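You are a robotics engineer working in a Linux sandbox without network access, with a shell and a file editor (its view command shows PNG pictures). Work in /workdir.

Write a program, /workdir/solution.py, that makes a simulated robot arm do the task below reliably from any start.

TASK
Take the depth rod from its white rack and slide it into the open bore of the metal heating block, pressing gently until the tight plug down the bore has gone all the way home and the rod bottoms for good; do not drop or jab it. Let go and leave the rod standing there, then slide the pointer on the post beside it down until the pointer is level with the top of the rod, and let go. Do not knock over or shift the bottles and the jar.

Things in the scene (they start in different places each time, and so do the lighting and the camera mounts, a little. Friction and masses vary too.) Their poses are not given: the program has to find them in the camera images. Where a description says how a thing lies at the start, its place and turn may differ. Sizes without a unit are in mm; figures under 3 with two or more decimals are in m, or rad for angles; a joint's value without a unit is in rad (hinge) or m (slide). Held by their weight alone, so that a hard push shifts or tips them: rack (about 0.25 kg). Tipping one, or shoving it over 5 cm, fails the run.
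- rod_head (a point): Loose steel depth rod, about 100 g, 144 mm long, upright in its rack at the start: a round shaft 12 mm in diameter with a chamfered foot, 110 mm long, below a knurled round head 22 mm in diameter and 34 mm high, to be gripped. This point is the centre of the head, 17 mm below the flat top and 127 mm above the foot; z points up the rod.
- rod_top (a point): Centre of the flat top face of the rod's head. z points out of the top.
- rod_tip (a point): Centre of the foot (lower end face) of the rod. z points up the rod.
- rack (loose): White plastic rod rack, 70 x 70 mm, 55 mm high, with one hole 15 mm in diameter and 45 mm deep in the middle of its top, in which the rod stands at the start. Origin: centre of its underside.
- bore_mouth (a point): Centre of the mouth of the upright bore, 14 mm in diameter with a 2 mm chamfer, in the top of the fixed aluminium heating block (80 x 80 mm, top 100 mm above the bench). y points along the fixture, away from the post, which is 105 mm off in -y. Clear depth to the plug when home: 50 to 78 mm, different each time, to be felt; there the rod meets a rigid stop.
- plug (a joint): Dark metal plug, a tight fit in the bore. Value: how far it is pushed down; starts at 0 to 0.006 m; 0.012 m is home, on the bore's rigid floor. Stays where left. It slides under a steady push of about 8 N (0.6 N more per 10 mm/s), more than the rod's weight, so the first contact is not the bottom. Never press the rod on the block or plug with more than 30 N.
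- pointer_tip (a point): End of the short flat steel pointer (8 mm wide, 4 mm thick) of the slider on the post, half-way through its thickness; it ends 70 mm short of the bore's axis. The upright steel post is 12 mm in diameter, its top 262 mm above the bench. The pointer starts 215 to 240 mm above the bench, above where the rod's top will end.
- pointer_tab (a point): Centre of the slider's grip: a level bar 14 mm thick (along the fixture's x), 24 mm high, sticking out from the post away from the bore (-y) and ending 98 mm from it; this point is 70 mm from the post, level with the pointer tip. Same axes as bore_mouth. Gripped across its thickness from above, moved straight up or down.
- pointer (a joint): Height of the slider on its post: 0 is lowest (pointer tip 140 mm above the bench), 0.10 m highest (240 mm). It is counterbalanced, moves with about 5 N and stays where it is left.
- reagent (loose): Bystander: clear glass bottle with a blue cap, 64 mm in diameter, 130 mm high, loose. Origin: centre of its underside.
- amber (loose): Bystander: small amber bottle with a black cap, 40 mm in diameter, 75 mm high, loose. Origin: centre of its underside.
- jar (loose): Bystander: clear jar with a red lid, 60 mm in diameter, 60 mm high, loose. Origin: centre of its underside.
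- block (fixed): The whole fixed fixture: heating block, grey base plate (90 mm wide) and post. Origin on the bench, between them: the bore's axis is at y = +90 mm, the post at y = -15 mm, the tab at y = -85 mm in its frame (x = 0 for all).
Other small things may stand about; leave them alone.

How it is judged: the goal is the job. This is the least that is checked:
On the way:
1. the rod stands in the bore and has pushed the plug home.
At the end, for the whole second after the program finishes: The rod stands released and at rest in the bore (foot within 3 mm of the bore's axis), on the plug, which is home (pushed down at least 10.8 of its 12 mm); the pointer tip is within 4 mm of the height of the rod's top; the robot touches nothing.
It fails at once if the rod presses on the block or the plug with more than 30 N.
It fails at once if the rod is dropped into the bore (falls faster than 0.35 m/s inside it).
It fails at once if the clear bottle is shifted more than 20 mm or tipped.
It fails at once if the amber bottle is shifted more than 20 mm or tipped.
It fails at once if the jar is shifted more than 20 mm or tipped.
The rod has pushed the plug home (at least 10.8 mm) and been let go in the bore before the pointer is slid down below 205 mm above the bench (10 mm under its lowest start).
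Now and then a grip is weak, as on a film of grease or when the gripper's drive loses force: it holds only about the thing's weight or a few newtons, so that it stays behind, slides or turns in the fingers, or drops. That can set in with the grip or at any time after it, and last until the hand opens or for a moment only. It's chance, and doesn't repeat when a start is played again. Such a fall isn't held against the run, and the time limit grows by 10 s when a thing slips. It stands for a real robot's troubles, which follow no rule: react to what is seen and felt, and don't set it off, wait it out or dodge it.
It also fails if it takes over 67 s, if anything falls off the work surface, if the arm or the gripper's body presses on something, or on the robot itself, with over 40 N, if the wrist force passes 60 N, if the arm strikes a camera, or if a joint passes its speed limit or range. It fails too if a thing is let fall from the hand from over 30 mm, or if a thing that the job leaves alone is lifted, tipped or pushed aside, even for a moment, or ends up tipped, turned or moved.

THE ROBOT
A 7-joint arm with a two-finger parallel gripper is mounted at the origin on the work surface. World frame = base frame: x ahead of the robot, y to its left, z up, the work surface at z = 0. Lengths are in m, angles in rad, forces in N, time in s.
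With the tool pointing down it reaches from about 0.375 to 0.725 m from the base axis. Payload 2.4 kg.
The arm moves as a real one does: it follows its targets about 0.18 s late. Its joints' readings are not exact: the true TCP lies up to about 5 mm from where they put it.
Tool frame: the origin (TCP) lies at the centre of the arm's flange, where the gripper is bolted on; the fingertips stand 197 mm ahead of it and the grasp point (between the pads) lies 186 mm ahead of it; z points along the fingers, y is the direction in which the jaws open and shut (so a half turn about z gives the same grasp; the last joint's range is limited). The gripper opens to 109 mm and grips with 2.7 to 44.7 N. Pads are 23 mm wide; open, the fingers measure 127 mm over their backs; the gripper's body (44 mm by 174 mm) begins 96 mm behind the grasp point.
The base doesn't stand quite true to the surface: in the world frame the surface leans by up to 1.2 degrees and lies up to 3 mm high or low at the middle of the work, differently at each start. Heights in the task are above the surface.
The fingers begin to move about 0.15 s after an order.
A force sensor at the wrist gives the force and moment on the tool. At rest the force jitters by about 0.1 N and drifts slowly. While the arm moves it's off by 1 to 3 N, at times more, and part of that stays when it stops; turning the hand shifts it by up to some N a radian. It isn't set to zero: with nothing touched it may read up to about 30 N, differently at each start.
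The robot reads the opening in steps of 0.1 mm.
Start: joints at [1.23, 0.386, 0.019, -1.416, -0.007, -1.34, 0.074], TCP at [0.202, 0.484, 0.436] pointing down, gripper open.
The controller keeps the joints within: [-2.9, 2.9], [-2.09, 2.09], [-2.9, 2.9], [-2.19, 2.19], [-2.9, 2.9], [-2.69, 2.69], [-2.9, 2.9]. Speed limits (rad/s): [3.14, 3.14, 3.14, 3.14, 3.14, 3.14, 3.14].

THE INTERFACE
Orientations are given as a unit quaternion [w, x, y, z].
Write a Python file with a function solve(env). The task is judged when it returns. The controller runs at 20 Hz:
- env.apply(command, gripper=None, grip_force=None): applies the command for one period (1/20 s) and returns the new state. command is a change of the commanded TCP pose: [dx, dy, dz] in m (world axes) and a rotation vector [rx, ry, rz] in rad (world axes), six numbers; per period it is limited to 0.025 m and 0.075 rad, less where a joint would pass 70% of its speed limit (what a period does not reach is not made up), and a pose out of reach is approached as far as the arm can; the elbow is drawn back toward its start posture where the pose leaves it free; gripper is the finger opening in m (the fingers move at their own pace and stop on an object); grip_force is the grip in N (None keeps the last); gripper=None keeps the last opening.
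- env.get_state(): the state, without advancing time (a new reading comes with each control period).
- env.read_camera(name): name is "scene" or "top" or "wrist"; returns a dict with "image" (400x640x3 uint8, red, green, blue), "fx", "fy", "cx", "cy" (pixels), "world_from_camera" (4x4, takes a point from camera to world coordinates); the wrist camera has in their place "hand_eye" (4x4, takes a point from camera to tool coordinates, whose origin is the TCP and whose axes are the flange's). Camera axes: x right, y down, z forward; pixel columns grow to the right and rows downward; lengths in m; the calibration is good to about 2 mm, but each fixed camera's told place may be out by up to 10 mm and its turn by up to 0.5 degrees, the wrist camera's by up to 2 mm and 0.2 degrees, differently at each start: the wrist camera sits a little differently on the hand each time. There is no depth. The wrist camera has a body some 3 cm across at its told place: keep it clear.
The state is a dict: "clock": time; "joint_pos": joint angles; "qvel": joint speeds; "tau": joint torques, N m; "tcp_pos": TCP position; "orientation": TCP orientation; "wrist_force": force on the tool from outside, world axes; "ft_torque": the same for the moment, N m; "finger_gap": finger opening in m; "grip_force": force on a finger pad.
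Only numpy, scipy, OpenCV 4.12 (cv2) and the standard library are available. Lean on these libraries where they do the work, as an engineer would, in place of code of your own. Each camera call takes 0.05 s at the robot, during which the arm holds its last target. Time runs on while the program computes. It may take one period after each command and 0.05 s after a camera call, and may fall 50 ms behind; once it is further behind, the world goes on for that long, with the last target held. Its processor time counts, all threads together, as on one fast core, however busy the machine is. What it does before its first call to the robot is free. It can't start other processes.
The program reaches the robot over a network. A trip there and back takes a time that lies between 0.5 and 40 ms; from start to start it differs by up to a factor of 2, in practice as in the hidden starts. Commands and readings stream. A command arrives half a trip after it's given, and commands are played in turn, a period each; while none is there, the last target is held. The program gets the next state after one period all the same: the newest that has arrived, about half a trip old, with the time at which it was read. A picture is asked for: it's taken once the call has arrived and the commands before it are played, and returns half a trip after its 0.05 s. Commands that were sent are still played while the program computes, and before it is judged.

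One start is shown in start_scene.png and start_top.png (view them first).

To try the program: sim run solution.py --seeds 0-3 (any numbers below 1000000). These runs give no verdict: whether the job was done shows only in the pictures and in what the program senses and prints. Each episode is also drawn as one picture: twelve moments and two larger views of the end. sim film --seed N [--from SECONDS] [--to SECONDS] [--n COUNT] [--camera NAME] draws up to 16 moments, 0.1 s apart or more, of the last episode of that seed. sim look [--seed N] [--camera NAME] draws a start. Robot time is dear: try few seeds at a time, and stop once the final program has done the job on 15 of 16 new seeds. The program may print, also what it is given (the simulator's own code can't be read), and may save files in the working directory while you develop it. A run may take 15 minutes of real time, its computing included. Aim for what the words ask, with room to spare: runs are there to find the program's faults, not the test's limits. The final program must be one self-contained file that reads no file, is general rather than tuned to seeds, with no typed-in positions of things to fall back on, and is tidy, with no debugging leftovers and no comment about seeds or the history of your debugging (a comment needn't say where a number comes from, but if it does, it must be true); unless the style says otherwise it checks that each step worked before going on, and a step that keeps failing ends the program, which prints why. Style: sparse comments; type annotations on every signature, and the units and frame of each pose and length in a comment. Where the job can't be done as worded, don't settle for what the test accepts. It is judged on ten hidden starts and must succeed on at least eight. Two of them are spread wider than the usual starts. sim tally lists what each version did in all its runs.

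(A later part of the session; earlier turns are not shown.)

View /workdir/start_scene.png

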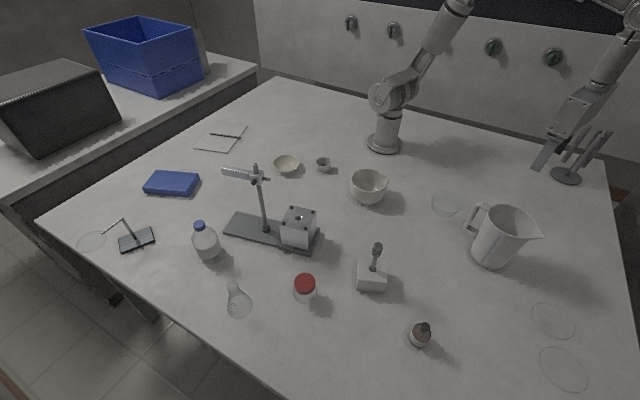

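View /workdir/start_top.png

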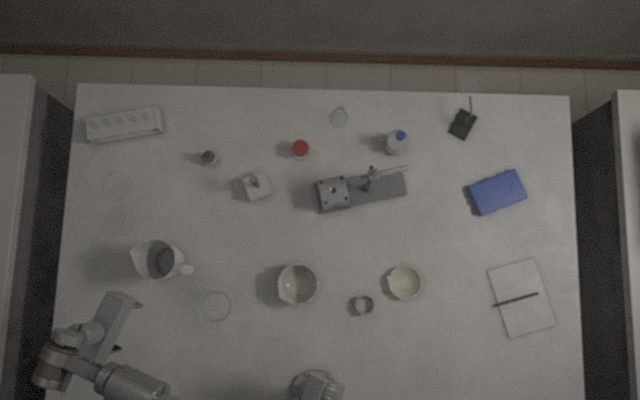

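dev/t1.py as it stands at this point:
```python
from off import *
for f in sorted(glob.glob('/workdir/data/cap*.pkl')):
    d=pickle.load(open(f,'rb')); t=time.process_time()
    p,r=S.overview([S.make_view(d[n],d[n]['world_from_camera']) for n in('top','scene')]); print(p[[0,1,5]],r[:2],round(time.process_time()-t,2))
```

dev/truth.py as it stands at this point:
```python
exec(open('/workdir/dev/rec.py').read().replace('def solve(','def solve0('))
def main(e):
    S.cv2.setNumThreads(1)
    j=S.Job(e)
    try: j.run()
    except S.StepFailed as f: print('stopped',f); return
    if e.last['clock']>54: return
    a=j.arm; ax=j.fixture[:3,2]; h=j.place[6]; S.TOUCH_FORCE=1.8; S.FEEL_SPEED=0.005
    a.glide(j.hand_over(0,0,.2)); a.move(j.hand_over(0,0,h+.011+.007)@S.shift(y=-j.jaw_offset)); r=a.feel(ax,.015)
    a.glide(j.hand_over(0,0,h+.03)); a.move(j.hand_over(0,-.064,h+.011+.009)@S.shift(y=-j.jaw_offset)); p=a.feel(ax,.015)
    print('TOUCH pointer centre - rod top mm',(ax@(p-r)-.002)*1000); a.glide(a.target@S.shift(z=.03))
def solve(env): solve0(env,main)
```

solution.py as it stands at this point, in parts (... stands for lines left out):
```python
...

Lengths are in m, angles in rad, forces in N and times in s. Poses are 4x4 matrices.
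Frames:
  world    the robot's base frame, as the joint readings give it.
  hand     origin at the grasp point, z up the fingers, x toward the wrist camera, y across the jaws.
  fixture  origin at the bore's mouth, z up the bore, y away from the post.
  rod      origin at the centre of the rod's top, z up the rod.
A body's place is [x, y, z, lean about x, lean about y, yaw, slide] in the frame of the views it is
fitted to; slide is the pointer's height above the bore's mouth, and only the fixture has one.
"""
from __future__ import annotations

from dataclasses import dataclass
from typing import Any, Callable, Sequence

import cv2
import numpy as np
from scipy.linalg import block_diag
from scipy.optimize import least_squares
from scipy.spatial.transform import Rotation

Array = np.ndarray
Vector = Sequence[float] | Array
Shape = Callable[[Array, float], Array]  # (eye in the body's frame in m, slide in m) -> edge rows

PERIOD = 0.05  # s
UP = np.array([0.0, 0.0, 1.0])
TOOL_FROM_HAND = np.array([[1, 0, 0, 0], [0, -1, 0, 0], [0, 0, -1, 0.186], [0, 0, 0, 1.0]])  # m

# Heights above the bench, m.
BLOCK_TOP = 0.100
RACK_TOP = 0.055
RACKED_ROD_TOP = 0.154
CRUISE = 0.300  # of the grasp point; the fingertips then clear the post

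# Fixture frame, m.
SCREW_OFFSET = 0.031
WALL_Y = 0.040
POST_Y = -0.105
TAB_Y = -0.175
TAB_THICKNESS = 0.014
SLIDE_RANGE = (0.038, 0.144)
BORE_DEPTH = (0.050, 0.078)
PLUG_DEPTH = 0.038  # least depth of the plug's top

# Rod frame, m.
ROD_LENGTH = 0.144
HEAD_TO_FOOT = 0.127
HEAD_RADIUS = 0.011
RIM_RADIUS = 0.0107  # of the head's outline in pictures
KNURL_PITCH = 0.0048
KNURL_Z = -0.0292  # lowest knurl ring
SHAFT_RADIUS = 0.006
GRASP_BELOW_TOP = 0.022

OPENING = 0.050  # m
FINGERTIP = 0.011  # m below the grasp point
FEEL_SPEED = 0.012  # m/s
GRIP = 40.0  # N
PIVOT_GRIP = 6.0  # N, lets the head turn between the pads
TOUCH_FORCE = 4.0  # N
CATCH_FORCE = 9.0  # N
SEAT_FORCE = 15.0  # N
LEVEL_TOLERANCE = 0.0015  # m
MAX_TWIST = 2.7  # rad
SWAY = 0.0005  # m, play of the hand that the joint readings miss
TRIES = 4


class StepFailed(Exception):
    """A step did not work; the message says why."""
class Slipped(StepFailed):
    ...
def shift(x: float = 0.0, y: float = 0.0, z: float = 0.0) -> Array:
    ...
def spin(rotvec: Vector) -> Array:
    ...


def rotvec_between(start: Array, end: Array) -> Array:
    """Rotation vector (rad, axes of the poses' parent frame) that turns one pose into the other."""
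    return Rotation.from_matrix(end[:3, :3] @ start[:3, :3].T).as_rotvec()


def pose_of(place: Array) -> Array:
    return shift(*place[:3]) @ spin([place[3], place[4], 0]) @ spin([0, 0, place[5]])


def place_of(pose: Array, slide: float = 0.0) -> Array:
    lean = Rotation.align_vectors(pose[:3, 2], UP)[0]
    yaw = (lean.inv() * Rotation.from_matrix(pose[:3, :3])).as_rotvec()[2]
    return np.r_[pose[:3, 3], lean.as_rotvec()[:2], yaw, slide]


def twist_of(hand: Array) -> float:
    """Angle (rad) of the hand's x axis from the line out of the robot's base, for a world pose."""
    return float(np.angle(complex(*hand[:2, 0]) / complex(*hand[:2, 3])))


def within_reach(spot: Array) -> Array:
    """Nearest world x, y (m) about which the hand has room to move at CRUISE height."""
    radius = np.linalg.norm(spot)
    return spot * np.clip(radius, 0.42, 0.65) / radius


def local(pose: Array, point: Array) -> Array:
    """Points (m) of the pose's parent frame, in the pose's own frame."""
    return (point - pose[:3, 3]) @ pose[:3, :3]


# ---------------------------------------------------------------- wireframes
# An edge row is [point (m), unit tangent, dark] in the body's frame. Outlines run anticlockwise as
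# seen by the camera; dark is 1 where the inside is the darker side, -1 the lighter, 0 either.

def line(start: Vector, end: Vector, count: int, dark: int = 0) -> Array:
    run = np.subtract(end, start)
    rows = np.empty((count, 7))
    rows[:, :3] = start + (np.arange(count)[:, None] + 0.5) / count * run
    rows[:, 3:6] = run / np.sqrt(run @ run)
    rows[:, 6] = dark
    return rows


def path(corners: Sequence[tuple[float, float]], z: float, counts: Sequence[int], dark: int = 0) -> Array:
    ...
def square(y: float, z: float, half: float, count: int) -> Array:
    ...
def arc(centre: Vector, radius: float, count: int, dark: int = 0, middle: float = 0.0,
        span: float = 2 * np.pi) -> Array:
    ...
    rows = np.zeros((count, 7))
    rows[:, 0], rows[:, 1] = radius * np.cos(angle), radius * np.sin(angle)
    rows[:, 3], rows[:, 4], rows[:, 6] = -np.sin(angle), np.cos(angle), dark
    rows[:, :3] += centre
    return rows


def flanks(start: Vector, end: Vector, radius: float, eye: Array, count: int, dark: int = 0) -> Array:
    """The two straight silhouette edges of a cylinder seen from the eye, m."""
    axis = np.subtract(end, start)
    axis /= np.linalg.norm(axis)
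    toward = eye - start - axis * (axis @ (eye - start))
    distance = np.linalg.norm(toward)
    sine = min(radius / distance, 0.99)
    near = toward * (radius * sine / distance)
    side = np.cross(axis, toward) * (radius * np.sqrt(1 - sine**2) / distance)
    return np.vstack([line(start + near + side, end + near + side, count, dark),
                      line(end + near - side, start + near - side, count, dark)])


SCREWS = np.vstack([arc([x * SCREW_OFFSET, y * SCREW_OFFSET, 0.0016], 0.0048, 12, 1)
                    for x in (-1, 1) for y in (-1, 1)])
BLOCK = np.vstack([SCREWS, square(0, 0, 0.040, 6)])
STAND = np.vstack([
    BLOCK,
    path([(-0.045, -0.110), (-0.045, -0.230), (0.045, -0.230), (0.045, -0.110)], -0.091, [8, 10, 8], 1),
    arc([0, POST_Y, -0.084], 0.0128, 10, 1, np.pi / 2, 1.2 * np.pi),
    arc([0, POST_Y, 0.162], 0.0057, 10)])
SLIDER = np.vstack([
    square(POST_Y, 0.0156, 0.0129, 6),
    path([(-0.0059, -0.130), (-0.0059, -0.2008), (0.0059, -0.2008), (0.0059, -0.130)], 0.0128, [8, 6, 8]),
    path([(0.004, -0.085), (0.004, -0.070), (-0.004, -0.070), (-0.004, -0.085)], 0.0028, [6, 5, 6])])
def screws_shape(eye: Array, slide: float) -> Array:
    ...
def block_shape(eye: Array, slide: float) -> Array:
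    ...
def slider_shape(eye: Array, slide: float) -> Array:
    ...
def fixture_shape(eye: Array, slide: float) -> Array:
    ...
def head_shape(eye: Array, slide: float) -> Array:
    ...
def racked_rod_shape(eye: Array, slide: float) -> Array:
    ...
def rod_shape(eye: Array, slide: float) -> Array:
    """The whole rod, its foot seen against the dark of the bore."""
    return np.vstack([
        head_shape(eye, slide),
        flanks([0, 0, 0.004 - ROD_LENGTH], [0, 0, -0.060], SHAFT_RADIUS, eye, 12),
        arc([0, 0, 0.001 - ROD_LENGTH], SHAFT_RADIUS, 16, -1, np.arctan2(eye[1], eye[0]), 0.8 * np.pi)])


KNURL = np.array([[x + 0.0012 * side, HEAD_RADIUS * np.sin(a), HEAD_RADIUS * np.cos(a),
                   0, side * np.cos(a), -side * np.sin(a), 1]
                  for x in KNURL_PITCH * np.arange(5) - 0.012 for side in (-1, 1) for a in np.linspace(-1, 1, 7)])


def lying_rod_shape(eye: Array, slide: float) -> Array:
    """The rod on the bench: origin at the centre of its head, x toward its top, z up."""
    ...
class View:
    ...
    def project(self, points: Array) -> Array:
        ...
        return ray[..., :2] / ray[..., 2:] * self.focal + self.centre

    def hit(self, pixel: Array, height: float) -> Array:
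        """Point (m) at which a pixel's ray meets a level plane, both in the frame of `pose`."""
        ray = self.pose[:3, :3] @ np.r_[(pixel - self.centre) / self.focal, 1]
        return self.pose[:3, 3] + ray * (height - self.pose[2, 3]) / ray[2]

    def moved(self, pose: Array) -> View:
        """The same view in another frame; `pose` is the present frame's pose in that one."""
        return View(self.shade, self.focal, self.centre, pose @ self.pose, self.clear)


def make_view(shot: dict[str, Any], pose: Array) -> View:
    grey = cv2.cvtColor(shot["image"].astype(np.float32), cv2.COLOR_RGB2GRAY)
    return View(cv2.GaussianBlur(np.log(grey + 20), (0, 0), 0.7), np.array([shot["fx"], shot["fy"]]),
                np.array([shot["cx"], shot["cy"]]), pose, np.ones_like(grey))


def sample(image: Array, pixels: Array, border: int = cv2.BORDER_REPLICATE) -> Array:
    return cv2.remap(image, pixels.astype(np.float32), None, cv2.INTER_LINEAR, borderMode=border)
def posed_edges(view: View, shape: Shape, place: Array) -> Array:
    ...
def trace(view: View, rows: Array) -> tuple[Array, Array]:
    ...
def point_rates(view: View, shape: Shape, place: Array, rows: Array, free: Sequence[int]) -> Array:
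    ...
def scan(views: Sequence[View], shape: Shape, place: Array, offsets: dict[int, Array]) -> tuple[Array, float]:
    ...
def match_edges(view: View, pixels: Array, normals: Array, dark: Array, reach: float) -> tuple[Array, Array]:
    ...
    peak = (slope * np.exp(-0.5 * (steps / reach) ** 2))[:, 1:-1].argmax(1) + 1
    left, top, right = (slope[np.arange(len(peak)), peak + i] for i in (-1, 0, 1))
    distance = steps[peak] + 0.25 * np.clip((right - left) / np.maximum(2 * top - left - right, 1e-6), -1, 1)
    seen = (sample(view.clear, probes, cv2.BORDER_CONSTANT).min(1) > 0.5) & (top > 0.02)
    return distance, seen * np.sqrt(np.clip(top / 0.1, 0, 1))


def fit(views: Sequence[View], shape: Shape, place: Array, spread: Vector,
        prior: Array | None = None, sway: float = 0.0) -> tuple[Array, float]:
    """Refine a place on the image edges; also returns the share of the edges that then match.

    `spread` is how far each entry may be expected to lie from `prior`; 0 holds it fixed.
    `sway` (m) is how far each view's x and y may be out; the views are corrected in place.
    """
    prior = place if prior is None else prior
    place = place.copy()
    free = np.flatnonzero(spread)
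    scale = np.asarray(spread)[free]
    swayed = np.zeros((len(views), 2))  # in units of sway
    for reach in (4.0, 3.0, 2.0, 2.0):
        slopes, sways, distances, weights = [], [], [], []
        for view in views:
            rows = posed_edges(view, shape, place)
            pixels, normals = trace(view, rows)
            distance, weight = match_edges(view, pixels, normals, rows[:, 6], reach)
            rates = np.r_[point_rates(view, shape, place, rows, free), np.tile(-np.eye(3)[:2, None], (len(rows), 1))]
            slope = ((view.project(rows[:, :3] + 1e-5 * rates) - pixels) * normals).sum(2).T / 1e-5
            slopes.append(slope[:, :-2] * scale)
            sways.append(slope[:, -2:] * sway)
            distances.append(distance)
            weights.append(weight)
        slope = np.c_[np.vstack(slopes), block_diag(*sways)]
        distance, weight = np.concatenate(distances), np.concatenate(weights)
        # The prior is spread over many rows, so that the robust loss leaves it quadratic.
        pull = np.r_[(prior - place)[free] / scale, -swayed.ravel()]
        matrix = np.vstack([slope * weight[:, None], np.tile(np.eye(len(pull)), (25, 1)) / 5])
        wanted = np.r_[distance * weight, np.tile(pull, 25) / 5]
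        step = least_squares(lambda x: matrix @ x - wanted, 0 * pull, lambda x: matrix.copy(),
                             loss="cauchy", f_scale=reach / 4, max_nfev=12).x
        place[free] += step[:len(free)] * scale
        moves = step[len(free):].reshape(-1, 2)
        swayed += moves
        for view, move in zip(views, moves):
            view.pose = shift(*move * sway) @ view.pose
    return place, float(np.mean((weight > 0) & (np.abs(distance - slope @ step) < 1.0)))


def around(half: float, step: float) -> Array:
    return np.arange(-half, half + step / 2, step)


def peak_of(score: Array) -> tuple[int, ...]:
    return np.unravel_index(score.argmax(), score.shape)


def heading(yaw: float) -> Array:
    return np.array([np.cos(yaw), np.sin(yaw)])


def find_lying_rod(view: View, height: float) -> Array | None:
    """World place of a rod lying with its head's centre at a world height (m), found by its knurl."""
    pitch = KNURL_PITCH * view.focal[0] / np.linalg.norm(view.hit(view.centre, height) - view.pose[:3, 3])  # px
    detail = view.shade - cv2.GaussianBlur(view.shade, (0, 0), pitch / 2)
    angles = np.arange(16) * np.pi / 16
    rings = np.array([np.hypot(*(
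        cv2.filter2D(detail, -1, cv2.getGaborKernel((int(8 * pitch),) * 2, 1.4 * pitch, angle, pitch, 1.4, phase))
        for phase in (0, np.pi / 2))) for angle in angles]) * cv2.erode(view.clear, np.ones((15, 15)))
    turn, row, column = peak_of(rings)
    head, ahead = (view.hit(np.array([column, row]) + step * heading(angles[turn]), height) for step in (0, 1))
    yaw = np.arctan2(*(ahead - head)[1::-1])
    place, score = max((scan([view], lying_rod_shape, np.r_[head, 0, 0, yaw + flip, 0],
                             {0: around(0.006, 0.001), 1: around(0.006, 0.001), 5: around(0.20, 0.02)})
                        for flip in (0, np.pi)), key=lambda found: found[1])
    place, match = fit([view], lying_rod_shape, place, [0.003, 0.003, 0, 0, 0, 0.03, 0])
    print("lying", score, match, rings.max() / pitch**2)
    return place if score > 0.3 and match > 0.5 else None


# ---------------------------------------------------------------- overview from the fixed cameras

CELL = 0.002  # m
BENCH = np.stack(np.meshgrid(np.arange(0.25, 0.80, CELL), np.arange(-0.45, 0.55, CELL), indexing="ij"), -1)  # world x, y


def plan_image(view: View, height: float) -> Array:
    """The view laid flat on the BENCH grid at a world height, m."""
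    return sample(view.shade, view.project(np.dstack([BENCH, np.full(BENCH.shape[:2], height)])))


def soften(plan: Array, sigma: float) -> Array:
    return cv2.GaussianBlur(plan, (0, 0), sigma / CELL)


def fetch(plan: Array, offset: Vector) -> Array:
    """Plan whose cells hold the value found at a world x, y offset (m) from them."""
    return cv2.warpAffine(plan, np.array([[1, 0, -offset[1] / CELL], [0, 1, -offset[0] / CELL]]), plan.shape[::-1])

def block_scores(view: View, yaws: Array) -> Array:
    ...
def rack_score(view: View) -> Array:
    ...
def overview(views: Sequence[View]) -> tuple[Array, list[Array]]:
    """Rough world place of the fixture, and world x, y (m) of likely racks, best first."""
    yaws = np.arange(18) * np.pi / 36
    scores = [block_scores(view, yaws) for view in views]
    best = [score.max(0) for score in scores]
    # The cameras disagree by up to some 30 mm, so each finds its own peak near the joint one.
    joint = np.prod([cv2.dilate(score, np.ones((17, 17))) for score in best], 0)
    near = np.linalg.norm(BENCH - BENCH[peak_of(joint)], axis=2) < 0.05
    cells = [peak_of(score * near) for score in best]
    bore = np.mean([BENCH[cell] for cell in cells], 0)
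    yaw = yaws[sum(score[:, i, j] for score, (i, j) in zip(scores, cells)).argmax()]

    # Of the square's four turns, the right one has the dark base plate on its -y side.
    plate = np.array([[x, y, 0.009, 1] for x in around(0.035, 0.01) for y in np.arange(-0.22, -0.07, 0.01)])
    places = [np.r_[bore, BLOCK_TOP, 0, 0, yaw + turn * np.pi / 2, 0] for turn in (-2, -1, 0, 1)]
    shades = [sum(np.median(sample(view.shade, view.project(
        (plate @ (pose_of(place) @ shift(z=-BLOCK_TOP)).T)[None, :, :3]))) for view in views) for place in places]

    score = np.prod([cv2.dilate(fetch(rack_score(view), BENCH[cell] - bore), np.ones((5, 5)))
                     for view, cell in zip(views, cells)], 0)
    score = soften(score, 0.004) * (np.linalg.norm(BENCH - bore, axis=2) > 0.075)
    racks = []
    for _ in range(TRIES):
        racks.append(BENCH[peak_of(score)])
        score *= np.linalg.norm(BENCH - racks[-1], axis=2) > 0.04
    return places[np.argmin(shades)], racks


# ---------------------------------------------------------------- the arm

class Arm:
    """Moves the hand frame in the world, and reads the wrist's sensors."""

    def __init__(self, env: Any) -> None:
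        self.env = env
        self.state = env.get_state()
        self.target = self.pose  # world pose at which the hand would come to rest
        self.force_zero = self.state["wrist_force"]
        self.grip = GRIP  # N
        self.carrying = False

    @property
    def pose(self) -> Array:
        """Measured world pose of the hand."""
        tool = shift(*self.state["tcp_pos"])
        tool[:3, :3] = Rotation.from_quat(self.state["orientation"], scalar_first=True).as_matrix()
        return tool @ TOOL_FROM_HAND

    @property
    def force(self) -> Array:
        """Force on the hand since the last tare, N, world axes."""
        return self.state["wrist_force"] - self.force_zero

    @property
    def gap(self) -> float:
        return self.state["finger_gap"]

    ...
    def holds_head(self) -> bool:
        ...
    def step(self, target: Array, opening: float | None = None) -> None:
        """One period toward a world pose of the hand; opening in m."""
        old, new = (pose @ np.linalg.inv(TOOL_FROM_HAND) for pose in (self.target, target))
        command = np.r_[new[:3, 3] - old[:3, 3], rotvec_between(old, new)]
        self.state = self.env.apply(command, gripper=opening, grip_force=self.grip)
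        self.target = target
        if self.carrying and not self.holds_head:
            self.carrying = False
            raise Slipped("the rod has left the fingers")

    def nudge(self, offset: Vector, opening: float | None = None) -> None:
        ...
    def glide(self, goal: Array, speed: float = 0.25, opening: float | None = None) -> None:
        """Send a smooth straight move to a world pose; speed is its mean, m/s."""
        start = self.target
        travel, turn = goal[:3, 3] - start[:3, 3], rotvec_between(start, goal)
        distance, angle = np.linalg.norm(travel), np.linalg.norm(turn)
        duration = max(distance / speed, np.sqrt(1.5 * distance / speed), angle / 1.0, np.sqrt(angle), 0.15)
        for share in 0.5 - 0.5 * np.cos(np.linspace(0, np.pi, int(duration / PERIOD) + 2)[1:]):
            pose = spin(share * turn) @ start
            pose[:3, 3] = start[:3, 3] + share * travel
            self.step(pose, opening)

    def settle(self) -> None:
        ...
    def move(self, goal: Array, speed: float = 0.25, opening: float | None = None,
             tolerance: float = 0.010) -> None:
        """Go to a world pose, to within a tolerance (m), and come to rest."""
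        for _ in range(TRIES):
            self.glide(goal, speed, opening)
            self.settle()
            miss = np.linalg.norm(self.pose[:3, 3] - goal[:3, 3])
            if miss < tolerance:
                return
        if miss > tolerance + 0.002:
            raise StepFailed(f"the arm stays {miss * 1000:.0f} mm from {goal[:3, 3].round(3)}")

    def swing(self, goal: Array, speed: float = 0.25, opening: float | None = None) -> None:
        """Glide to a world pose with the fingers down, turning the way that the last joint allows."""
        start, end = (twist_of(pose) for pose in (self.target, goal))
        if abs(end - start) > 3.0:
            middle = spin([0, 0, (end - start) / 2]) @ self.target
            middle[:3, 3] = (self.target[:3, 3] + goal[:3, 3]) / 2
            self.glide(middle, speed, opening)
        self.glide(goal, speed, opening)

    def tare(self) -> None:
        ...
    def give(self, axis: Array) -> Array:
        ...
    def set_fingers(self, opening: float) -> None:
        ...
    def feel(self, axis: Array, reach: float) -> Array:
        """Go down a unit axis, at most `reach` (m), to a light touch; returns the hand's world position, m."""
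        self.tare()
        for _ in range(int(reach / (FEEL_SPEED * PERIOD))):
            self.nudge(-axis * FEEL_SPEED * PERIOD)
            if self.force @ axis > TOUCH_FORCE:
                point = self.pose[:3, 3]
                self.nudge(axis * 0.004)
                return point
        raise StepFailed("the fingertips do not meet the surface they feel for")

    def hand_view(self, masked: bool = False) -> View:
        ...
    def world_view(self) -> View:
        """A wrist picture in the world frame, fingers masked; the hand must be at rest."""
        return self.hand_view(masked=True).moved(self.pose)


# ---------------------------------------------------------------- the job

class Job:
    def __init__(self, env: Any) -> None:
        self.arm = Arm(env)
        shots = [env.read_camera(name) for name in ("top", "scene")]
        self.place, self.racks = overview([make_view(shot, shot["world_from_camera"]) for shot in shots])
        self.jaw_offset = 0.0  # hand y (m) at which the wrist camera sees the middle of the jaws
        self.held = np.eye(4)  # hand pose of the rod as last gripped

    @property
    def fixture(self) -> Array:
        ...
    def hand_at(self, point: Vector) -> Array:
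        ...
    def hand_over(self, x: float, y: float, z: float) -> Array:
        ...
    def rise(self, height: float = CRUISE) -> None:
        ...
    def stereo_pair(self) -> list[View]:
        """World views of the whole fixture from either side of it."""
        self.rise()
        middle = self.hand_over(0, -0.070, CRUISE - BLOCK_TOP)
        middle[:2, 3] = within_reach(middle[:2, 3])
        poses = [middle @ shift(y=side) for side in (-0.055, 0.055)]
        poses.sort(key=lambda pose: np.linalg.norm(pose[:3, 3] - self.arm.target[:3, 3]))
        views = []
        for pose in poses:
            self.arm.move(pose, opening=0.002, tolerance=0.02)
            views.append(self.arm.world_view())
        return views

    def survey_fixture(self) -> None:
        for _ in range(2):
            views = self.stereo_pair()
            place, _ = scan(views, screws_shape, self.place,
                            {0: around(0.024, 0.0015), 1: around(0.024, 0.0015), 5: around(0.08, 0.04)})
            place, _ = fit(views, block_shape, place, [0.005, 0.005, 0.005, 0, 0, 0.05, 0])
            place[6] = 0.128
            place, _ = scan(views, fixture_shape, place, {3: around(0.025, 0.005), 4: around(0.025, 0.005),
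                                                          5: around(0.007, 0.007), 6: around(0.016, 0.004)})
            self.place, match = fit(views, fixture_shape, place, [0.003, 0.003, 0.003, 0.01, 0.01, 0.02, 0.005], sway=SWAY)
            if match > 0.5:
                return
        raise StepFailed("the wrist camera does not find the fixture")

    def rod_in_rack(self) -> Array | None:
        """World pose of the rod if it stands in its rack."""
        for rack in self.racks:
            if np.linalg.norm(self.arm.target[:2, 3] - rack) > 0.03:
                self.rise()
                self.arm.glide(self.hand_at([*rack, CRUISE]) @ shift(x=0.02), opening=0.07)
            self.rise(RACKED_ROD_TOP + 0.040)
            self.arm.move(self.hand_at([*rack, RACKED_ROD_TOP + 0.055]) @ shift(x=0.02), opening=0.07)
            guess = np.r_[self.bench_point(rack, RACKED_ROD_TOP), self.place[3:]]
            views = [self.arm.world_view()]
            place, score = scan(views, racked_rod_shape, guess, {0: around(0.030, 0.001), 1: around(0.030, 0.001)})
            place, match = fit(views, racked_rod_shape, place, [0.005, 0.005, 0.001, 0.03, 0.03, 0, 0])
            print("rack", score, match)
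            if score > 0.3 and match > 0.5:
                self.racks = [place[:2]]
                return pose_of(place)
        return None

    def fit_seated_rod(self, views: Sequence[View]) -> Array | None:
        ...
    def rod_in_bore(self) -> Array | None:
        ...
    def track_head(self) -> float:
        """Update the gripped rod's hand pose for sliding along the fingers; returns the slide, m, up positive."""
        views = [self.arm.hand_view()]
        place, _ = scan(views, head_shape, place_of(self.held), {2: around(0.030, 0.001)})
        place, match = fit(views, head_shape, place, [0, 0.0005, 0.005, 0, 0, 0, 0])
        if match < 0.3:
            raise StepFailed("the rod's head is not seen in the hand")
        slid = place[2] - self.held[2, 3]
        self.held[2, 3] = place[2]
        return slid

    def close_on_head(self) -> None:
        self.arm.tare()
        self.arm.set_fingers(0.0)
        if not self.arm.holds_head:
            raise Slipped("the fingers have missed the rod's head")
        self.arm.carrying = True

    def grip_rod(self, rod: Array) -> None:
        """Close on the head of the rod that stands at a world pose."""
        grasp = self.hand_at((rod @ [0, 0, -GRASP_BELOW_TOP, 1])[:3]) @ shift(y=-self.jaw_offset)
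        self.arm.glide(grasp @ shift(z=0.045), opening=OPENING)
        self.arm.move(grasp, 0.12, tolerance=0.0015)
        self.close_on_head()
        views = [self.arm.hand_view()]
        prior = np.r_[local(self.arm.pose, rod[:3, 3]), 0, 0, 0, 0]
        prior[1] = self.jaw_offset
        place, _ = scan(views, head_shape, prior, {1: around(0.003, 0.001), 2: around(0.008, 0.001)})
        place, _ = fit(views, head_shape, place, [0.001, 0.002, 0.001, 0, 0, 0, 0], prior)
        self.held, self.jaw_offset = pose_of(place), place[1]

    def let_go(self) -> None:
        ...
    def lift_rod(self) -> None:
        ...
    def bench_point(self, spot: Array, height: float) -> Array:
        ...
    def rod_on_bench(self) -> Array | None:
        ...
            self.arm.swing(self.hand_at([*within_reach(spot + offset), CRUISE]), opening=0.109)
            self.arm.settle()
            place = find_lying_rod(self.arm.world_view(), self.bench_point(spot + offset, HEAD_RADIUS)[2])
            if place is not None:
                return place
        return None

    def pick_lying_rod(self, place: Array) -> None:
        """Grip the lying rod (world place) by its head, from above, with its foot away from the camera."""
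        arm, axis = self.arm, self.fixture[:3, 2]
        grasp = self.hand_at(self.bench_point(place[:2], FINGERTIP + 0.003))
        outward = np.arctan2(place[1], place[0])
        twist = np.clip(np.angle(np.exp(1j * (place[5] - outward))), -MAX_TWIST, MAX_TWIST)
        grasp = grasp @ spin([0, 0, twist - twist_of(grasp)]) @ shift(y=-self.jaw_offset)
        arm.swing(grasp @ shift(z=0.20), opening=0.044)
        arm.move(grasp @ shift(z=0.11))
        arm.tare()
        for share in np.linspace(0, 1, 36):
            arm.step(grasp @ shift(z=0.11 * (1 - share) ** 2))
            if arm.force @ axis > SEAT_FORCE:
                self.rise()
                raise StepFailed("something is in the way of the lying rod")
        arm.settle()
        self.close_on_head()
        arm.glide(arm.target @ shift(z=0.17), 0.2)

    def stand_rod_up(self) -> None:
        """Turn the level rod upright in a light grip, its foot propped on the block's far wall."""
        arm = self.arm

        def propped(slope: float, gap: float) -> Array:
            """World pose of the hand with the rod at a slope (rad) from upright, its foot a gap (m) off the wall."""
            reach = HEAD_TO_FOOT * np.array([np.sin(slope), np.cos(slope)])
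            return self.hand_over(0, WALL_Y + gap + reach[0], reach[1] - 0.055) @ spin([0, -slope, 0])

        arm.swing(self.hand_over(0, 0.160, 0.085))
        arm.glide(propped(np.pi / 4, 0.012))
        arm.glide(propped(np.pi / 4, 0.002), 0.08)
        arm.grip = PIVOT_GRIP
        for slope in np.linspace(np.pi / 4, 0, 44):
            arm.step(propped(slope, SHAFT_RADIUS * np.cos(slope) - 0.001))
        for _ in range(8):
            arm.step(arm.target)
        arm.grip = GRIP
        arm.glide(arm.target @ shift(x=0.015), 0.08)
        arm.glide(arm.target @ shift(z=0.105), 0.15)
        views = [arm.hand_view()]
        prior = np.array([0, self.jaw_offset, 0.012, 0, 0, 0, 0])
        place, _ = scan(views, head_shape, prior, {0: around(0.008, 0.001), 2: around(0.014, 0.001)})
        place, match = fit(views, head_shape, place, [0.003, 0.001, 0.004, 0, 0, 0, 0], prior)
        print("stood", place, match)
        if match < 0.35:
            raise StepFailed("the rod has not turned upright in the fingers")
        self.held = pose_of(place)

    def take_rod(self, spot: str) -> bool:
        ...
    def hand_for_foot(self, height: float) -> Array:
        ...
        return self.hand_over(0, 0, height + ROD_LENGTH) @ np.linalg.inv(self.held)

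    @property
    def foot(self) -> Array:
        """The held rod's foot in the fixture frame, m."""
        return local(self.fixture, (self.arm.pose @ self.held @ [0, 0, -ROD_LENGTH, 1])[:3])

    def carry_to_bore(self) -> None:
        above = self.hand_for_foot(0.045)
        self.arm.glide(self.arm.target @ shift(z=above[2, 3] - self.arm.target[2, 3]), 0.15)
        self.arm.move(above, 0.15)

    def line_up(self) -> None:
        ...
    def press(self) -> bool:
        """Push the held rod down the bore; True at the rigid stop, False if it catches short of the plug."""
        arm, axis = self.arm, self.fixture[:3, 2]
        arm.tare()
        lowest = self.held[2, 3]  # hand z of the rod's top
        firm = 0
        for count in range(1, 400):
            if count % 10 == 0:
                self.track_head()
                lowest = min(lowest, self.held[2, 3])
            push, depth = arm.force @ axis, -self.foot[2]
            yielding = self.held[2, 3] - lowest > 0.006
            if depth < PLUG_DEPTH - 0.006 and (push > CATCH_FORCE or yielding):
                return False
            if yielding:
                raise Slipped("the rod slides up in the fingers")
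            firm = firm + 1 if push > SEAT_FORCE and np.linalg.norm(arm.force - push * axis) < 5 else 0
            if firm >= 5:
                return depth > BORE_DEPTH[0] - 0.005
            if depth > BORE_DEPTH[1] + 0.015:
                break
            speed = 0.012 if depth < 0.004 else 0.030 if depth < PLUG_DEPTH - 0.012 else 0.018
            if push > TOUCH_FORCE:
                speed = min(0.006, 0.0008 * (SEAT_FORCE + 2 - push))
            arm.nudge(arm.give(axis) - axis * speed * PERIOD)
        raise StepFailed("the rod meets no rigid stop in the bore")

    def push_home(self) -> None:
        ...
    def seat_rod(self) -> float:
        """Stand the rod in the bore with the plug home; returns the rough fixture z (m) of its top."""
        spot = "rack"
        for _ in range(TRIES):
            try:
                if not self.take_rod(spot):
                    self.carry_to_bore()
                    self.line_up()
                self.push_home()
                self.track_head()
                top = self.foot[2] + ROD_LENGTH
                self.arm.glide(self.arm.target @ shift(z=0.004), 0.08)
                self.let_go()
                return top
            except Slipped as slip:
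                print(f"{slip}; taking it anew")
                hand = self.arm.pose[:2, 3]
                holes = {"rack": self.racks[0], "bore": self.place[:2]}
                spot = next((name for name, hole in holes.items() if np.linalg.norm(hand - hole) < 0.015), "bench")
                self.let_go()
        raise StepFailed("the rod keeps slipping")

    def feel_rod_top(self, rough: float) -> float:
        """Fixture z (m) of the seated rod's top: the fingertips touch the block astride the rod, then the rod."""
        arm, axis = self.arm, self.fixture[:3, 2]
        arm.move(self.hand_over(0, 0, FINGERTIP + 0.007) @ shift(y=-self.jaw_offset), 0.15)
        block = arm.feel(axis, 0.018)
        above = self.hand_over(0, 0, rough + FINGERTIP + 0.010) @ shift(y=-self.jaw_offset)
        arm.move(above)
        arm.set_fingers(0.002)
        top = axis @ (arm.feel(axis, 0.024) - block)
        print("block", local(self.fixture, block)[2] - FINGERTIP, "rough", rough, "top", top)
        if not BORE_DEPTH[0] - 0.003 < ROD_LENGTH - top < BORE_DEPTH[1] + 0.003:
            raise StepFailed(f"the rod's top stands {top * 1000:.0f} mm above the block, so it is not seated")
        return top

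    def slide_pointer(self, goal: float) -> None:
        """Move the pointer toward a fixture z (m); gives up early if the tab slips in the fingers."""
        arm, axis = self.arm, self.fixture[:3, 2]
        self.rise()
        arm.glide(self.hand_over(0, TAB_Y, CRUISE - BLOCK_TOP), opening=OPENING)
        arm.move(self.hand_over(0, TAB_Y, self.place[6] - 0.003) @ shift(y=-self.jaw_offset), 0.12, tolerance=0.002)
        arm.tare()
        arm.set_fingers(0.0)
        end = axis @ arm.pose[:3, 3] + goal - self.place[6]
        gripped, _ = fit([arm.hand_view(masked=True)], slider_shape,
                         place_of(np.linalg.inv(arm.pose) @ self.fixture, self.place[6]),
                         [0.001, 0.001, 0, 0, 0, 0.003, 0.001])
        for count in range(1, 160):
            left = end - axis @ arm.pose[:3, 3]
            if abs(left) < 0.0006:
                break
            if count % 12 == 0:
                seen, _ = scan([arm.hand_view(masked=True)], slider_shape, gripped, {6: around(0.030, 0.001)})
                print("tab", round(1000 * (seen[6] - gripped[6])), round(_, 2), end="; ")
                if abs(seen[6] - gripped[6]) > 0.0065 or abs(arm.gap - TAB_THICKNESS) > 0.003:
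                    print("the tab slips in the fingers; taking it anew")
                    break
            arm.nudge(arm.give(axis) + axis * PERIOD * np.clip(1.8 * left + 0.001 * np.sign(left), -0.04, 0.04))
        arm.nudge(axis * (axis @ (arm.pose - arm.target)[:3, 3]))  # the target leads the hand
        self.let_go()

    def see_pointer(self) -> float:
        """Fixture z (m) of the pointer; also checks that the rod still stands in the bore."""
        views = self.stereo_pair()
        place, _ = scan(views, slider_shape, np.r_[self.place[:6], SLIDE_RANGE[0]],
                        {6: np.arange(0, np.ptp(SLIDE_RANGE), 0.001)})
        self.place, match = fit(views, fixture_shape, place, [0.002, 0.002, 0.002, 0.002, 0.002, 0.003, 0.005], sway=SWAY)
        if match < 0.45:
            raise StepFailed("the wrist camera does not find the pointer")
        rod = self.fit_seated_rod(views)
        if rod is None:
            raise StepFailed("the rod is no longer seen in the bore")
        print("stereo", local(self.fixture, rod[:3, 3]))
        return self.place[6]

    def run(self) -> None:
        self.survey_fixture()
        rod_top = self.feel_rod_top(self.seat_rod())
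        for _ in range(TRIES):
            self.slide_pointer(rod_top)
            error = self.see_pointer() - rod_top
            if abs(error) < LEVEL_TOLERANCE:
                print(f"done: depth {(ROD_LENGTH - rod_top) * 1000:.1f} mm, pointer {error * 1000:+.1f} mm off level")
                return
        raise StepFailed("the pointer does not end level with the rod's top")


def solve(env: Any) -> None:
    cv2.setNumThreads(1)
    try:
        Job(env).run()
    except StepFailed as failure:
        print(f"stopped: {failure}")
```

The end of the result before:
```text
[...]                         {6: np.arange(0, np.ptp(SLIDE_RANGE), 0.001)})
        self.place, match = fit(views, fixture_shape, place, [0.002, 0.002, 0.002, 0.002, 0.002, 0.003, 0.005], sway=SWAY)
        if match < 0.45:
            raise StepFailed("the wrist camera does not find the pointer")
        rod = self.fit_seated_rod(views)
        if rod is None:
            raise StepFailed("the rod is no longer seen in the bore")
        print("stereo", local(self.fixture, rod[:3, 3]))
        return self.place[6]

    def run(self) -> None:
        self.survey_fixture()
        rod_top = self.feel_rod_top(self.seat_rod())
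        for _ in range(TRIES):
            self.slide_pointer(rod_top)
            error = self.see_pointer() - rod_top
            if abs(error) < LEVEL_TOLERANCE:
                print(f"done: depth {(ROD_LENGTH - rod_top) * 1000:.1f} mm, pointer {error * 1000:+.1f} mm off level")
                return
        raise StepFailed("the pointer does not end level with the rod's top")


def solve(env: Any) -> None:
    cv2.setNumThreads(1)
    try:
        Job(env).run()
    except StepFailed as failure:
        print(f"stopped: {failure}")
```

```bash
cd /workdir; python3 - <<'E'
import re
s=open('solution.py').read()
def R(a,b):
    global s
    assert s.count(a)==1,(s.count(a),a)
    s=s.replace(a,b)
# debug prints out
s=re.sub(r'\n *print\("(rack|seated|stood|foot|block|tab|stereo|lying)",.*','',s)
R("from __future__ import annotations\n\n","")
R("from typing","from operator import itemgetter\nfrom typing")
R("def moved(self, pose: Array) -> View:",'def moved(self, pose: Array) -> "View":')
R('''def fit(views''','''def robust_solve(matrix: Array, wanted: Array, scale: float) -> Array:
    """Linear least squares that discounts residuals beyond a scale."""
    def residual(x: Array) -> Array:
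        return matrix @ x - wanted

    def jacobian(x: Array) -> Array:
        return matrix.copy()

    return least_squares(residual, np.zeros(matrix.shape[1]), jacobian, loss="cauchy", f_scale=scale, max_nfev=12).x


def fit(views''')
R('''least_squares(lambda x: matrix @ x - wanted, 0 * pull, lambda x: matrix.copy(),
                             loss="cauchy", f_scale=reach / 4, max_nfev=12).x''','robust_solve(matrix, wanted, reach / 4)')
R("key=lambda found: found[1]","key=itemgetter(1)")
R('''        poses.sort(key=lambda pose: np.linalg.norm(pose[:3, 3] - self.arm.target[:3, 3]))
''','''        if local(middle, self.arm.target[:3, 3])[1] > 0:
            poses.reverse()
''')
R("return place if score > 0.3 and match > 0.5 else None\n\n\n# ---","return place if score > 0.22 and match > 0.5 else None\n\n\n# ---")
R('''def within_reach(spot: Array) -> Array:
    """Nearest world x, y (m) about which the hand has room to move at CRUISE height."""
    radius = np.linalg.norm(spot)
    return spot * np.clip(radius, 0.42, 0.65) / radius''','''def within_reach(spot: Array, margin: float = 0.0) -> Array:
    """Nearest world x, y (m) that the hand reaches at CRUISE height with a margin (m) to spare."""
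    radius = np.linalg.norm(spot)
    return spot * np.clip(radius, REACH[0] + margin, REACH[1] - margin) / radius''')
R("within_reach(middle[:2, 3])","within_reach(middle[:2, 3], 0.055)")
R("OPENING = 0.050  # m\n","REACH = (0.365, 0.705)  # m from the base's axis, at CRUISE height\nOPENING = 0.050  # m\n")
R("self.arm.glide(self.hand_at([*rack, CRUISE]) @ shift(x=0.02), opening=0.07)","self.arm.glide(self.hand_at([*within_reach(rack), CRUISE]) @ shift(x=0.02), opening=0.07)")
R('''        self.rise()
        arm.glide(self.hand_over(0, TAB_Y, CRUISE - BLOCK_TOP), opening=OPENING)
        arm.move(self.hand_over(0, TAB_Y, self.place[6] - 0.003) @ shift(y=-self.jaw_offset), 0.12, tolerance=0.002)
''','''        grasp = self.hand_over(0, TAB_Y, self.place[6] - 0.003) @ shift(y=-self.jaw_offset)
        self.rise()
        arm.glide(self.hand_at([*within_reach(grasp[:2, 3]), CRUISE]), opening=OPENING)
        if not np.allclose(within_reach(grasp[:2, 3]), grasp[:2, 3]):
            arm.move(grasp @ shift(z=0.040))
        arm.move(grasp, 0.12, tolerance=0.002)
''')
R('''    score = soften(score, 0.004) * (np.linalg.norm(BENCH - bore, axis=2) > 0.075)
''','''    place = places[np.argmin(shades)]
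    x, y = np.moveaxis((BENCH - bore) @ pose_of(place)[:2, :2], 2, 0)
    off_fixture = np.hypot(x, y - np.clip(y, -0.200, 0)) > 0.075
    score = soften(score, 0.004) * off_fixture * (np.abs(np.linalg.norm(BENCH, axis=2) - 0.55) < 0.22)
''')
R("return places[np.argmin(shades)], racks","return place, racks")
R("abs(end - start) > 3.0","abs(end - start) > 2.4")
R("angle / 1.0,","angle / TURN_SPEED,")
R("FEEL_SPEED = 0.012  # m/s\n","FEEL_SPEED = 0.012  # m/s\nTURN_SPEED = 1.0  # rad/s, mean\n")
R('''        for _ in range(int(reach / (FEEL_SPEED * PERIOD))):
            self.nudge(-axis * FEEL_SPEED * PERIOD)
            if self.force @ axis > TOUCH_FORCE:
                point = self.pose[:3, 3]
                self.nudge(axis * 0.004)
                return point
''','''        touching = False
        for _ in range(int(reach / (FEEL_SPEED * PERIOD))):
            self.nudge(-axis * FEEL_SPEED * PERIOD * (not touching))
            was_touching, touching = touching, self.force @ axis > TOUCH_FORCE
            if touching and was_touching:
                point = self.pose[:3, 3]
                self.nudge(axis * 0.004)
                return point
''')
R('''        views = [self.arm.hand_view()]
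        place, _ = scan(views, head_shape, place_of(self.held), {2: around(0.030, 0.001)})
        place, match = fit(views, head_shape, place, [0, 0.0005, 0.005, 0, 0, 0, 0])
        if match < 0.3:
            raise StepFailed("the rod's head is not seen in the hand")
        slid = place[2] - self.held[2, 3]
        self.held[2, 3] = place[2]
        return slid
''','''        for _ in range(TRIES):
            views = [self.arm.hand_view()]
            place, _ = scan(views, head_shape, place_of(self.held), {2: around(0.030, 0.001)})
            place, match = fit(views, head_shape, place, [0, 0.0005, 0.005, 0, 0, 0, 0])
            if match > 0.25:
                slid = place[2] - self.held[2, 3]
                self.held[2, 3] = place[2]
                return slid
            self.arm.step(self.arm.target)
        raise StepFailed("the rod's head is not seen in the hand")
''')
a=s.index("    def pick_lying_rod");b=s.index("        arm.tare()\n        for share")
s=s[:a]+'''    def hand_on_lying_rod(self, place: Array) -> Array:
        """World pose of the hand on the head of a lying rod (world place), its foot away from the camera."""
        grasp = self.hand_at(self.bench_point(place[:2], FINGERTIP + 0.003))
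        twist = np.clip(twist_of(pose_of(place)), -MAX_TWIST, MAX_TWIST)
        return grasp @ spin([0, 0, twist - twist_of(grasp)]) @ shift(y=-self.jaw_offset)

    def pick_lying_rod(self, place: Array) -> None:
        """Grip the rod that lies at a world place, and lift it."""
        arm, axis = self.arm, self.fixture[:3, 2]
        grasp = self.hand_on_lying_rod(place)
        arm.swing(grasp @ shift(z=0.20), opening=0.070)
        arm.move(grasp @ shift(z=0.13))
        closer = find_lying_rod(arm.world_view(), place[2])
        if closer is not None:
            grasp = self.hand_on_lying_rod(closer)
        arm.swing(grasp @ shift(z=0.11), opening=0.044)
'''+s[b:]
R("[0.003, 0.001, 0.004, 0, 0, 0, 0], prior)","[0.0015, 0.001, 0.004, 0, 0, 0, 0], prior)")
R("return depth > BORE_DEPTH[0] - 0.005","return depth > BORE_DEPTH[0] - 0.007")
R('''        above = self.hand_over(0, 0, rough + FINGERTIP + 0.010) @ shift(y=-self.jaw_offset)
        arm.move(above)
        arm.set_fingers(0.002)
        top = axis @ (arm.feel(axis, 0.024) - block)
''','''        if abs(local(self.fixture, block)[2] - FINGERTIP) > 0.006:
            raise StepFailed("the block's top is not felt where it was seen")
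        arm.move(self.hand_over(0, 0, rough + FINGERTIP + 0.012) @ shift(y=-self.jaw_offset))
        arm.set_fingers(0.002)
        top = axis @ (arm.feel(axis, 0.028) - block)
''')
R("FINGERTIP + 0.007) @ shift(y=-self.jaw_offset), 0.15)\n        block = arm.feel(axis, 0.018)","FINGERTIP + 0.008) @ shift(y=-self.jaw_offset), 0.15)\n        block = arm.feel(axis, 0.020)")
R('''"""Fixture z (m) of the seated rod's top: the fingertips touch the block astride the rod, then the rod."""''','''"""Fixture z (m) of the seated rod's top, from a rough one; felt against the block's top."""''')
R('''off level")
                return
''','''off level")
                return
            if abs(error) < 2 * LEVEL_TOLERANCE and self.arm.state["clock"] > LAST_PASS:
                raise StepFailed(f"the pointer is {error * 1000:+.1f} mm off level, with no time for another pass")
''')
R("LEVEL_TOLERANCE = 0.0015  # m\n","LEVEL_TOLERANCE = 0.0018  # m\nLAST_PASS = 55.0  # s, latest start of a pass that only trims the pointer\n")
R("place[6] = 0.128","place[6] = SLIDE_START")
R("SLIDE_RANGE =","SLIDE_START = 0.128  # middle of the range in which the pointer starts\nSLIDE_RANGE =")
R("            self.place, match = fit(views, fixture_shape, place, [0.003, 0.003, 0.003, 0.01, 0.01, 0.02, 0.005], sway=SWAY)","            spread = [0.003, 0.003, 0.003, 0.01, 0.01, 0.02, 0.005]\n            self.place, match = fit(views, fixture_shape, place, spread, sway=SWAY)")
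R("        self.place, match = fit(views, fixture_shape, place, [0.002, 0.002, 0.002, 0.002, 0.002, 0.003, 0.005], sway=SWAY)","        spread = [0.002, 0.002, 0.002, 0.002, 0.002, 0.003, 0.005]\n        self.place, match = fit(views, fixture_shape, place, spread, sway=SWAY)")
R('''        rod = self.fit_seated_rod(views)
        if rod is None:
''','''        if self.fit_seated_rod(views) is None:
''')
R("BENCH = np.stack(np.meshgrid(np.arange(0.25, 0.80, CELL), np.arange(-0.45, 0.55, CELL), indexing=\"ij\"), -1)  # world x, y","# World x, y (m) of the cells searched.\nBENCH = np.stack(np.meshgrid(np.arange(0.25, 0.80, CELL), np.arange(-0.45, 0.55, CELL), indexing=\"ij\"), -1)")
R("    def gap(self) -> float:\n",'    def gap(self) -> float:\n        """Finger opening, m."""\n')
R("def make_view(shot: dict[str, Any], pose: Array) -> View:\n",'def make_view(shot: dict[str, Any], pose: Array) -> View:\n    """View of a camera reading taken from a pose in the world or the hand frame."""\n')
R("def pose_of(place: Array) -> Array:\n",'def pose_of(place: Array) -> Array:\n    """Pose of a place, in the same frame."""\n')
R("def place_of(pose: Array, slide: float = 0.0) -> Array:\n",'def place_of(pose: Array, slide: float = 0.0) -> Array:\n    """Place of a pose, in the same frame; slide in m."""\n')
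R("count: int, dark: int = 0) -> Array:\n    run =",'count: int, dark: int = 0) -> Array:\n    """Straight edge between two points, m."""\n    run =')
R("def soften(plan: Array, sigma: float) -> Array:\n",'def soften(plan: Array, sigma: float) -> Array:\n    """Plan blurred by sigma, m."""\n')
R("def heading(yaw: float) -> Array:\n",'def heading(yaw: float) -> Array:\n    """Unit vector at an angle, rad."""\n')
R("SCREWS = np.vstack","# Outlines as they show in pictures, in the fixture frame, m; SLIDER's z is from the pointer's height.\nSCREWS = np.vstack")
R("KNURL = np.array","# Both edges of each knurl ring, in the frame of lying_rod_shape, m.\nKNURL = np.array")
R("        self.carrying = False\n\n    @property\n    def pose","        self.carrying = False  # while True, losing the rod's head raises Slipped\n\n    @property\n    def pose")
R('''        self.place, self.racks = overview(''','''        # World place of the fixture; world x, y (m) of the rack, or of candidates for it.
        self.place, self.racks = overview(''')
R("class Job:\n",'class Job:\n    """The steps of the task, and what is known of the scene."""\n\n')
R('''A body's place is''','''  Shapes are drawn in their body's frame.
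A body's place is''') if False else None
R("# ---------------------------------------------------------------- wireframes\n","# ---------------------------------------------------------------- wireframes\n# A shape takes the camera's position in the body's frame (m) and the slide (m), and gives edge rows.\n")
R("Shape = Callable[[Array, float], Array]  # (eye in the body's frame in m, slide in m) -> edge rows","Shape = Callable[[Array, float], Array]")
open('solution.py','w').write(s)
E
awk 'length>120' solution.py; grep -n "print\|lambda" solution.py
cat > dev/inj.py <<'E'
exec(open('/workdir/dev/rec.py').read().replace('def solve(','def solve0('))
def main(e):
    ap=e.apply; st={'p':0,'pd':False,'t':0,'td':False,'b':0}
    def apply(c,gripper=None,grip_force=None):
        ph=PH[-1]
        if MODE=='weak':
            if ph=='press' and not st['pd']: st['p']+=1; grip_force=2.7
            if ph=='let_go' and st['p']: st['pd']=True
            if ph=='slide_pointer' and not st['td'] and e.last['grip_force']>20 or (ph=='slide_pointer' and st['t'] and not st['td']):
                st['t']+=1
                if st['t']>10: gripper=.0146
            if ph=='let_go' and st['t']: st['td']=True
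        if MODE in('bore','hover','lift') and (st['b'] or ph=={'bore':'press','hover':'line_up','lift':'carry_to_bore'}[MODE]):
            st['b']+=1; k={'bore':25,'hover':3,'lift':9}[MODE]
            if st['b']==k: gripper=.024
            if st['b']==k+6: gripper=0.
        return ap(c,gripper,grip_force)
    e.apply=apply; S.solve(e)
def solve(env): solve0(env,main)
E
for m in weak bore hover lift; do (echo "MODE='$m'"; cat dev/inj.py) > dev/inj_$m.py; done
cd dev; OMP_NUM_THREADS=1 python3 t1.py | cut -c1-80; cd ..
sim run dev/inj_weak.py --seeds 11-11; sim run dev/inj_bore.py --seeds 12-12; sim run dev/inj_hover.py --seeds 14-14; sim run dev/inj_lift.py --seeds 15-15
```

```text
943:            print(f"the rod catches {-self.foot[2] * 1000:.0f} mm down the bore; lining it up anew")
963:                print(f"{slip}; taking it anew")
1006:                    print("the tab slips in the fingers; taking it anew")
1032:                print(f"done: depth {(ROD_LENGTH - rod_top) * 1000:.1f} mm, pointer {error * 1000:+.1f} mm off level")
1044:        print(f"stopped: {failure}")
[ 0.597   0.048  -0.3491] [array([0.598, 0.298]), array([0.64 , 0.298])] 0.88
[0.422  0.052  0.3491] [array([0.552, 0.274]), array([0.722, 0.114])] 0.64
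[ 0.571  -0.011  -0.2618] [array([0.61 , 0.314]), array([0.336, 0.42 ])] 0.64
[0.467  0.014  0.0873] [array([0.566, 0.17 ]), array([0.334, 0.4  ])] 0.65
[ 0.62    0.029  -0.2618] [array([0.532, 0.182]), array([0.576, 0.186])] 0.65
[ 0.561   0.094  -0.1745] [array([0.456, 0.22 ]), array([0.68, 0.35])] 0.63
[ 0.519   0.063  -0.0873] [array([0.556, 0.27 ]), array([0.394, 0.446])] 0.64
[0.497  0.033  0.1745] [array([0.472, 0.194]), array([ 0.302, -0.136])] 0.66
[ 0.668   0.07   -0.1745] [array([0.528, 0.218]), array([0.744, 0.082])] 0.65
[0.495  0.078  0.1745] [array([0.61 , 0.224]), array([0.654, 0.22 ])] 0.64
[ 0.568  -0.069  -0.2618] [array([0.454, 0.138]), array([0.352, 0.47 ])] 0.64
[ 0.586  -0.088  -0.3491] [array([0.554, 0.272]), array([0.73 , 0.032])] 0.64
[ 0.579   0.028  -0.2618] [array([0.424, 0.14 ]), array([0.378, 0.484])] 0.63
[ 0.677  -0.006  -0.1745] [array([0.478, 0.312]), array([ 0.744, -0.198])] 0.63
[0.531  0.039  0.2618] [array([0.638, 0.324]), array([0.35 , 0.468])] 0.64
[ 0.55   -0.044  -0.3491] [array([0.456, 0.184]), array([0.686, 0.348])] 0.64
seed 11: ran (72.13 s, 1.22 s of it while the program computed)
  peaks (forces smoothed over 0.04 s; joint_speed as a share of its limit): {'wrist_N': 21.24, 'joint_speed': 0.34}
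  printed:
    the rod slides up in the fingers; taking it anew
    the rod slides up in the fingers; taking it anew
    the tab slips in the fingers; taking it anew
    done: depth 72.6 mm, pointer +0.7 mm off level
    survey_fixture@0.0 seat_rod@6.5 take_rod@6.5 rod_in_rack@6.5 grip_rod@10.3 lift_rod@12.9 carry_to_bore@14.0 line_up@18.0 push_home@22.8 press@22.8 let_go@27.6 take_rod@28.3 rod_in_bore@28.3 grip_rod@31.5 push_home@34.1 press@34.1 let_go@35.4 take_rod@36.1 rod_in_bore@36.1 grip_rod@39.2 push_home@41.9 press@41.9 let_go@44.8 feel_rod_top@45.4 slide_pointer@51.0 let_go@56.5 see_pointer@57.2 slide_pointer@60.8 let_go@66.3 see_pointer@67.0
    match bloc:0.92 fixt:0.70 rack:0.75 head:0.54 head:0.54 head:0.56 rod_:0.56 bloc:0.79 head:0.46 head:0.74 head:0.52 head:0.73 head:0.58 head:0.65 slid:0.45 fixt:0.68 head:0.71 slid:0.44 fixt:0.70 head:0.70
    /workdir/data/run1799219688418.pkl
seed 11 drawn, picture: /workdir/pics/film_40_11.png
1 run
seed 12: ran (49.18 s, 1.24 s of it while the program computed)
  peaks (forces smoothed over 0.04 s; joint_speed as a share of its limit): {'wrist_N': 18.4, 'joint_speed': 0.33}
  printed:
    the rod has left the fingers; taking it anew
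    done: depth 60.9 mm, pointer +0.6 mm off level
    survey_fixture@0.0 seat_rod@6.1 take_rod@6.1 rod_in_rack@6.1 grip_rod@9.5 lift_rod@12.1 carry_to_bore@13.2 line_up@16.2 push_home@19.5 press@19.5 let_go@21.5 take_rod@22.3 rod_in_bore@22.3 grip_rod@25.1 push_home@27.7 press@27.7 let_go@30.3 feel_rod_top@30.9 slide_pointer@36.9 let_go@43.0 see_pointer@43.6
    match bloc:0.93 fixt:0.72 rack:0.73 head:0.52 head:0.54 head:0.60 rod_:0.67 bloc:0.78 head:0.60 head:0.83 head:0.60 head:0.62 slid:0.54 fixt:0.70 head:0.74
    /workdir/data/run1799219752615.pkl
seed 12 drawn, picture: /workdir/pics/film_41_12.png
1 run
seed 14: ran (53.08 s, 0.82 s of it while the program computed)
  peaks (forces smoothed over 0.04 s; joint_speed as a share of its limit): {'wrist_N': 17.6, 'joint_speed': 0.45}
  printed:
    the rod stays behind in the rack; taking it anew
    the rod has left the fingers; taking it anew
    done: depth 78.3 mm, pointer +0.3 mm off level
    survey_fixture@0.0 seat_rod@5.9 take_rod@5.9 rod_in_rack@5.9 grip_rod@9.2 lift_rod@11.7 let_go@13.4 take_rod@14.1 rod_in_rack@14.1 grip_rod@15.8 lift_rod@18.4 carry_to_bore@19.5 line_up@23.1 let_go@23.9 take_rod@24.7 rod_in_bore@24.7 grip_rod@27.0 push_home@29.6 press@29.6 let_go@33.0 feel_rod_top@33.7 slide_pointer@39.8 let_go@47.0 see_pointer@47.7
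    match bloc:0.94 fixt:0.70 rack:0.73 head:0.54 head:0.50 rack:0.70 head:0.62 head:0.56 head:0.54 head:0.71 head:0.54 head:0.60 slid:0.45 fixt:0.71 head:0.78
    /workdir/data/run1799219840594.pkl
seed 14 drawn, picture: /workdir/pics/film_42_14.png
1 run
seed 15: ran (51.85 s, 0.97 s of it while the program computed)
  peaks (forces smoothed over 0.04 s; joint_speed as a share of its limit): {'wrist_N': 16.08, 'joint_speed': 0.33}
  printed:
    the rod has left the fingers; taking it anew
    done: depth 57.2 mm, pointer +0.7 mm off level
    survey_fixture@0.0 seat_rod@6.4 take_rod@6.4 rod_in_rack@6.4 grip_rod@9.7 lift_rod@12.2 carry_to_bore@13.4 let_go@14.4 take_rod@15.2 rod_in_rack@15.2 grip_rod@16.4 lift_rod@19.0 carry_to_bore@20.1 line_up@23.4 push_home@26.6 press@26.6 let_go@33.0 feel_rod_top@33.7 slide_pointer@40.0 let_go@46.1 see_pointer@46.8
    match bloc:0.88 fixt:0.70 rack:0.84 head:0.54 head:0.46 rack:0.81 head:0.44 head:0.50 head:0.50 rod_:0.62 bloc:0.72 head:0.56 slid:0.48 fixt:0.69 head:0.85
    /workdir/data/run1799219929223.pkl
seed 15 drawn, picture: /workdir/pics/film_43_15.png
1 run
```

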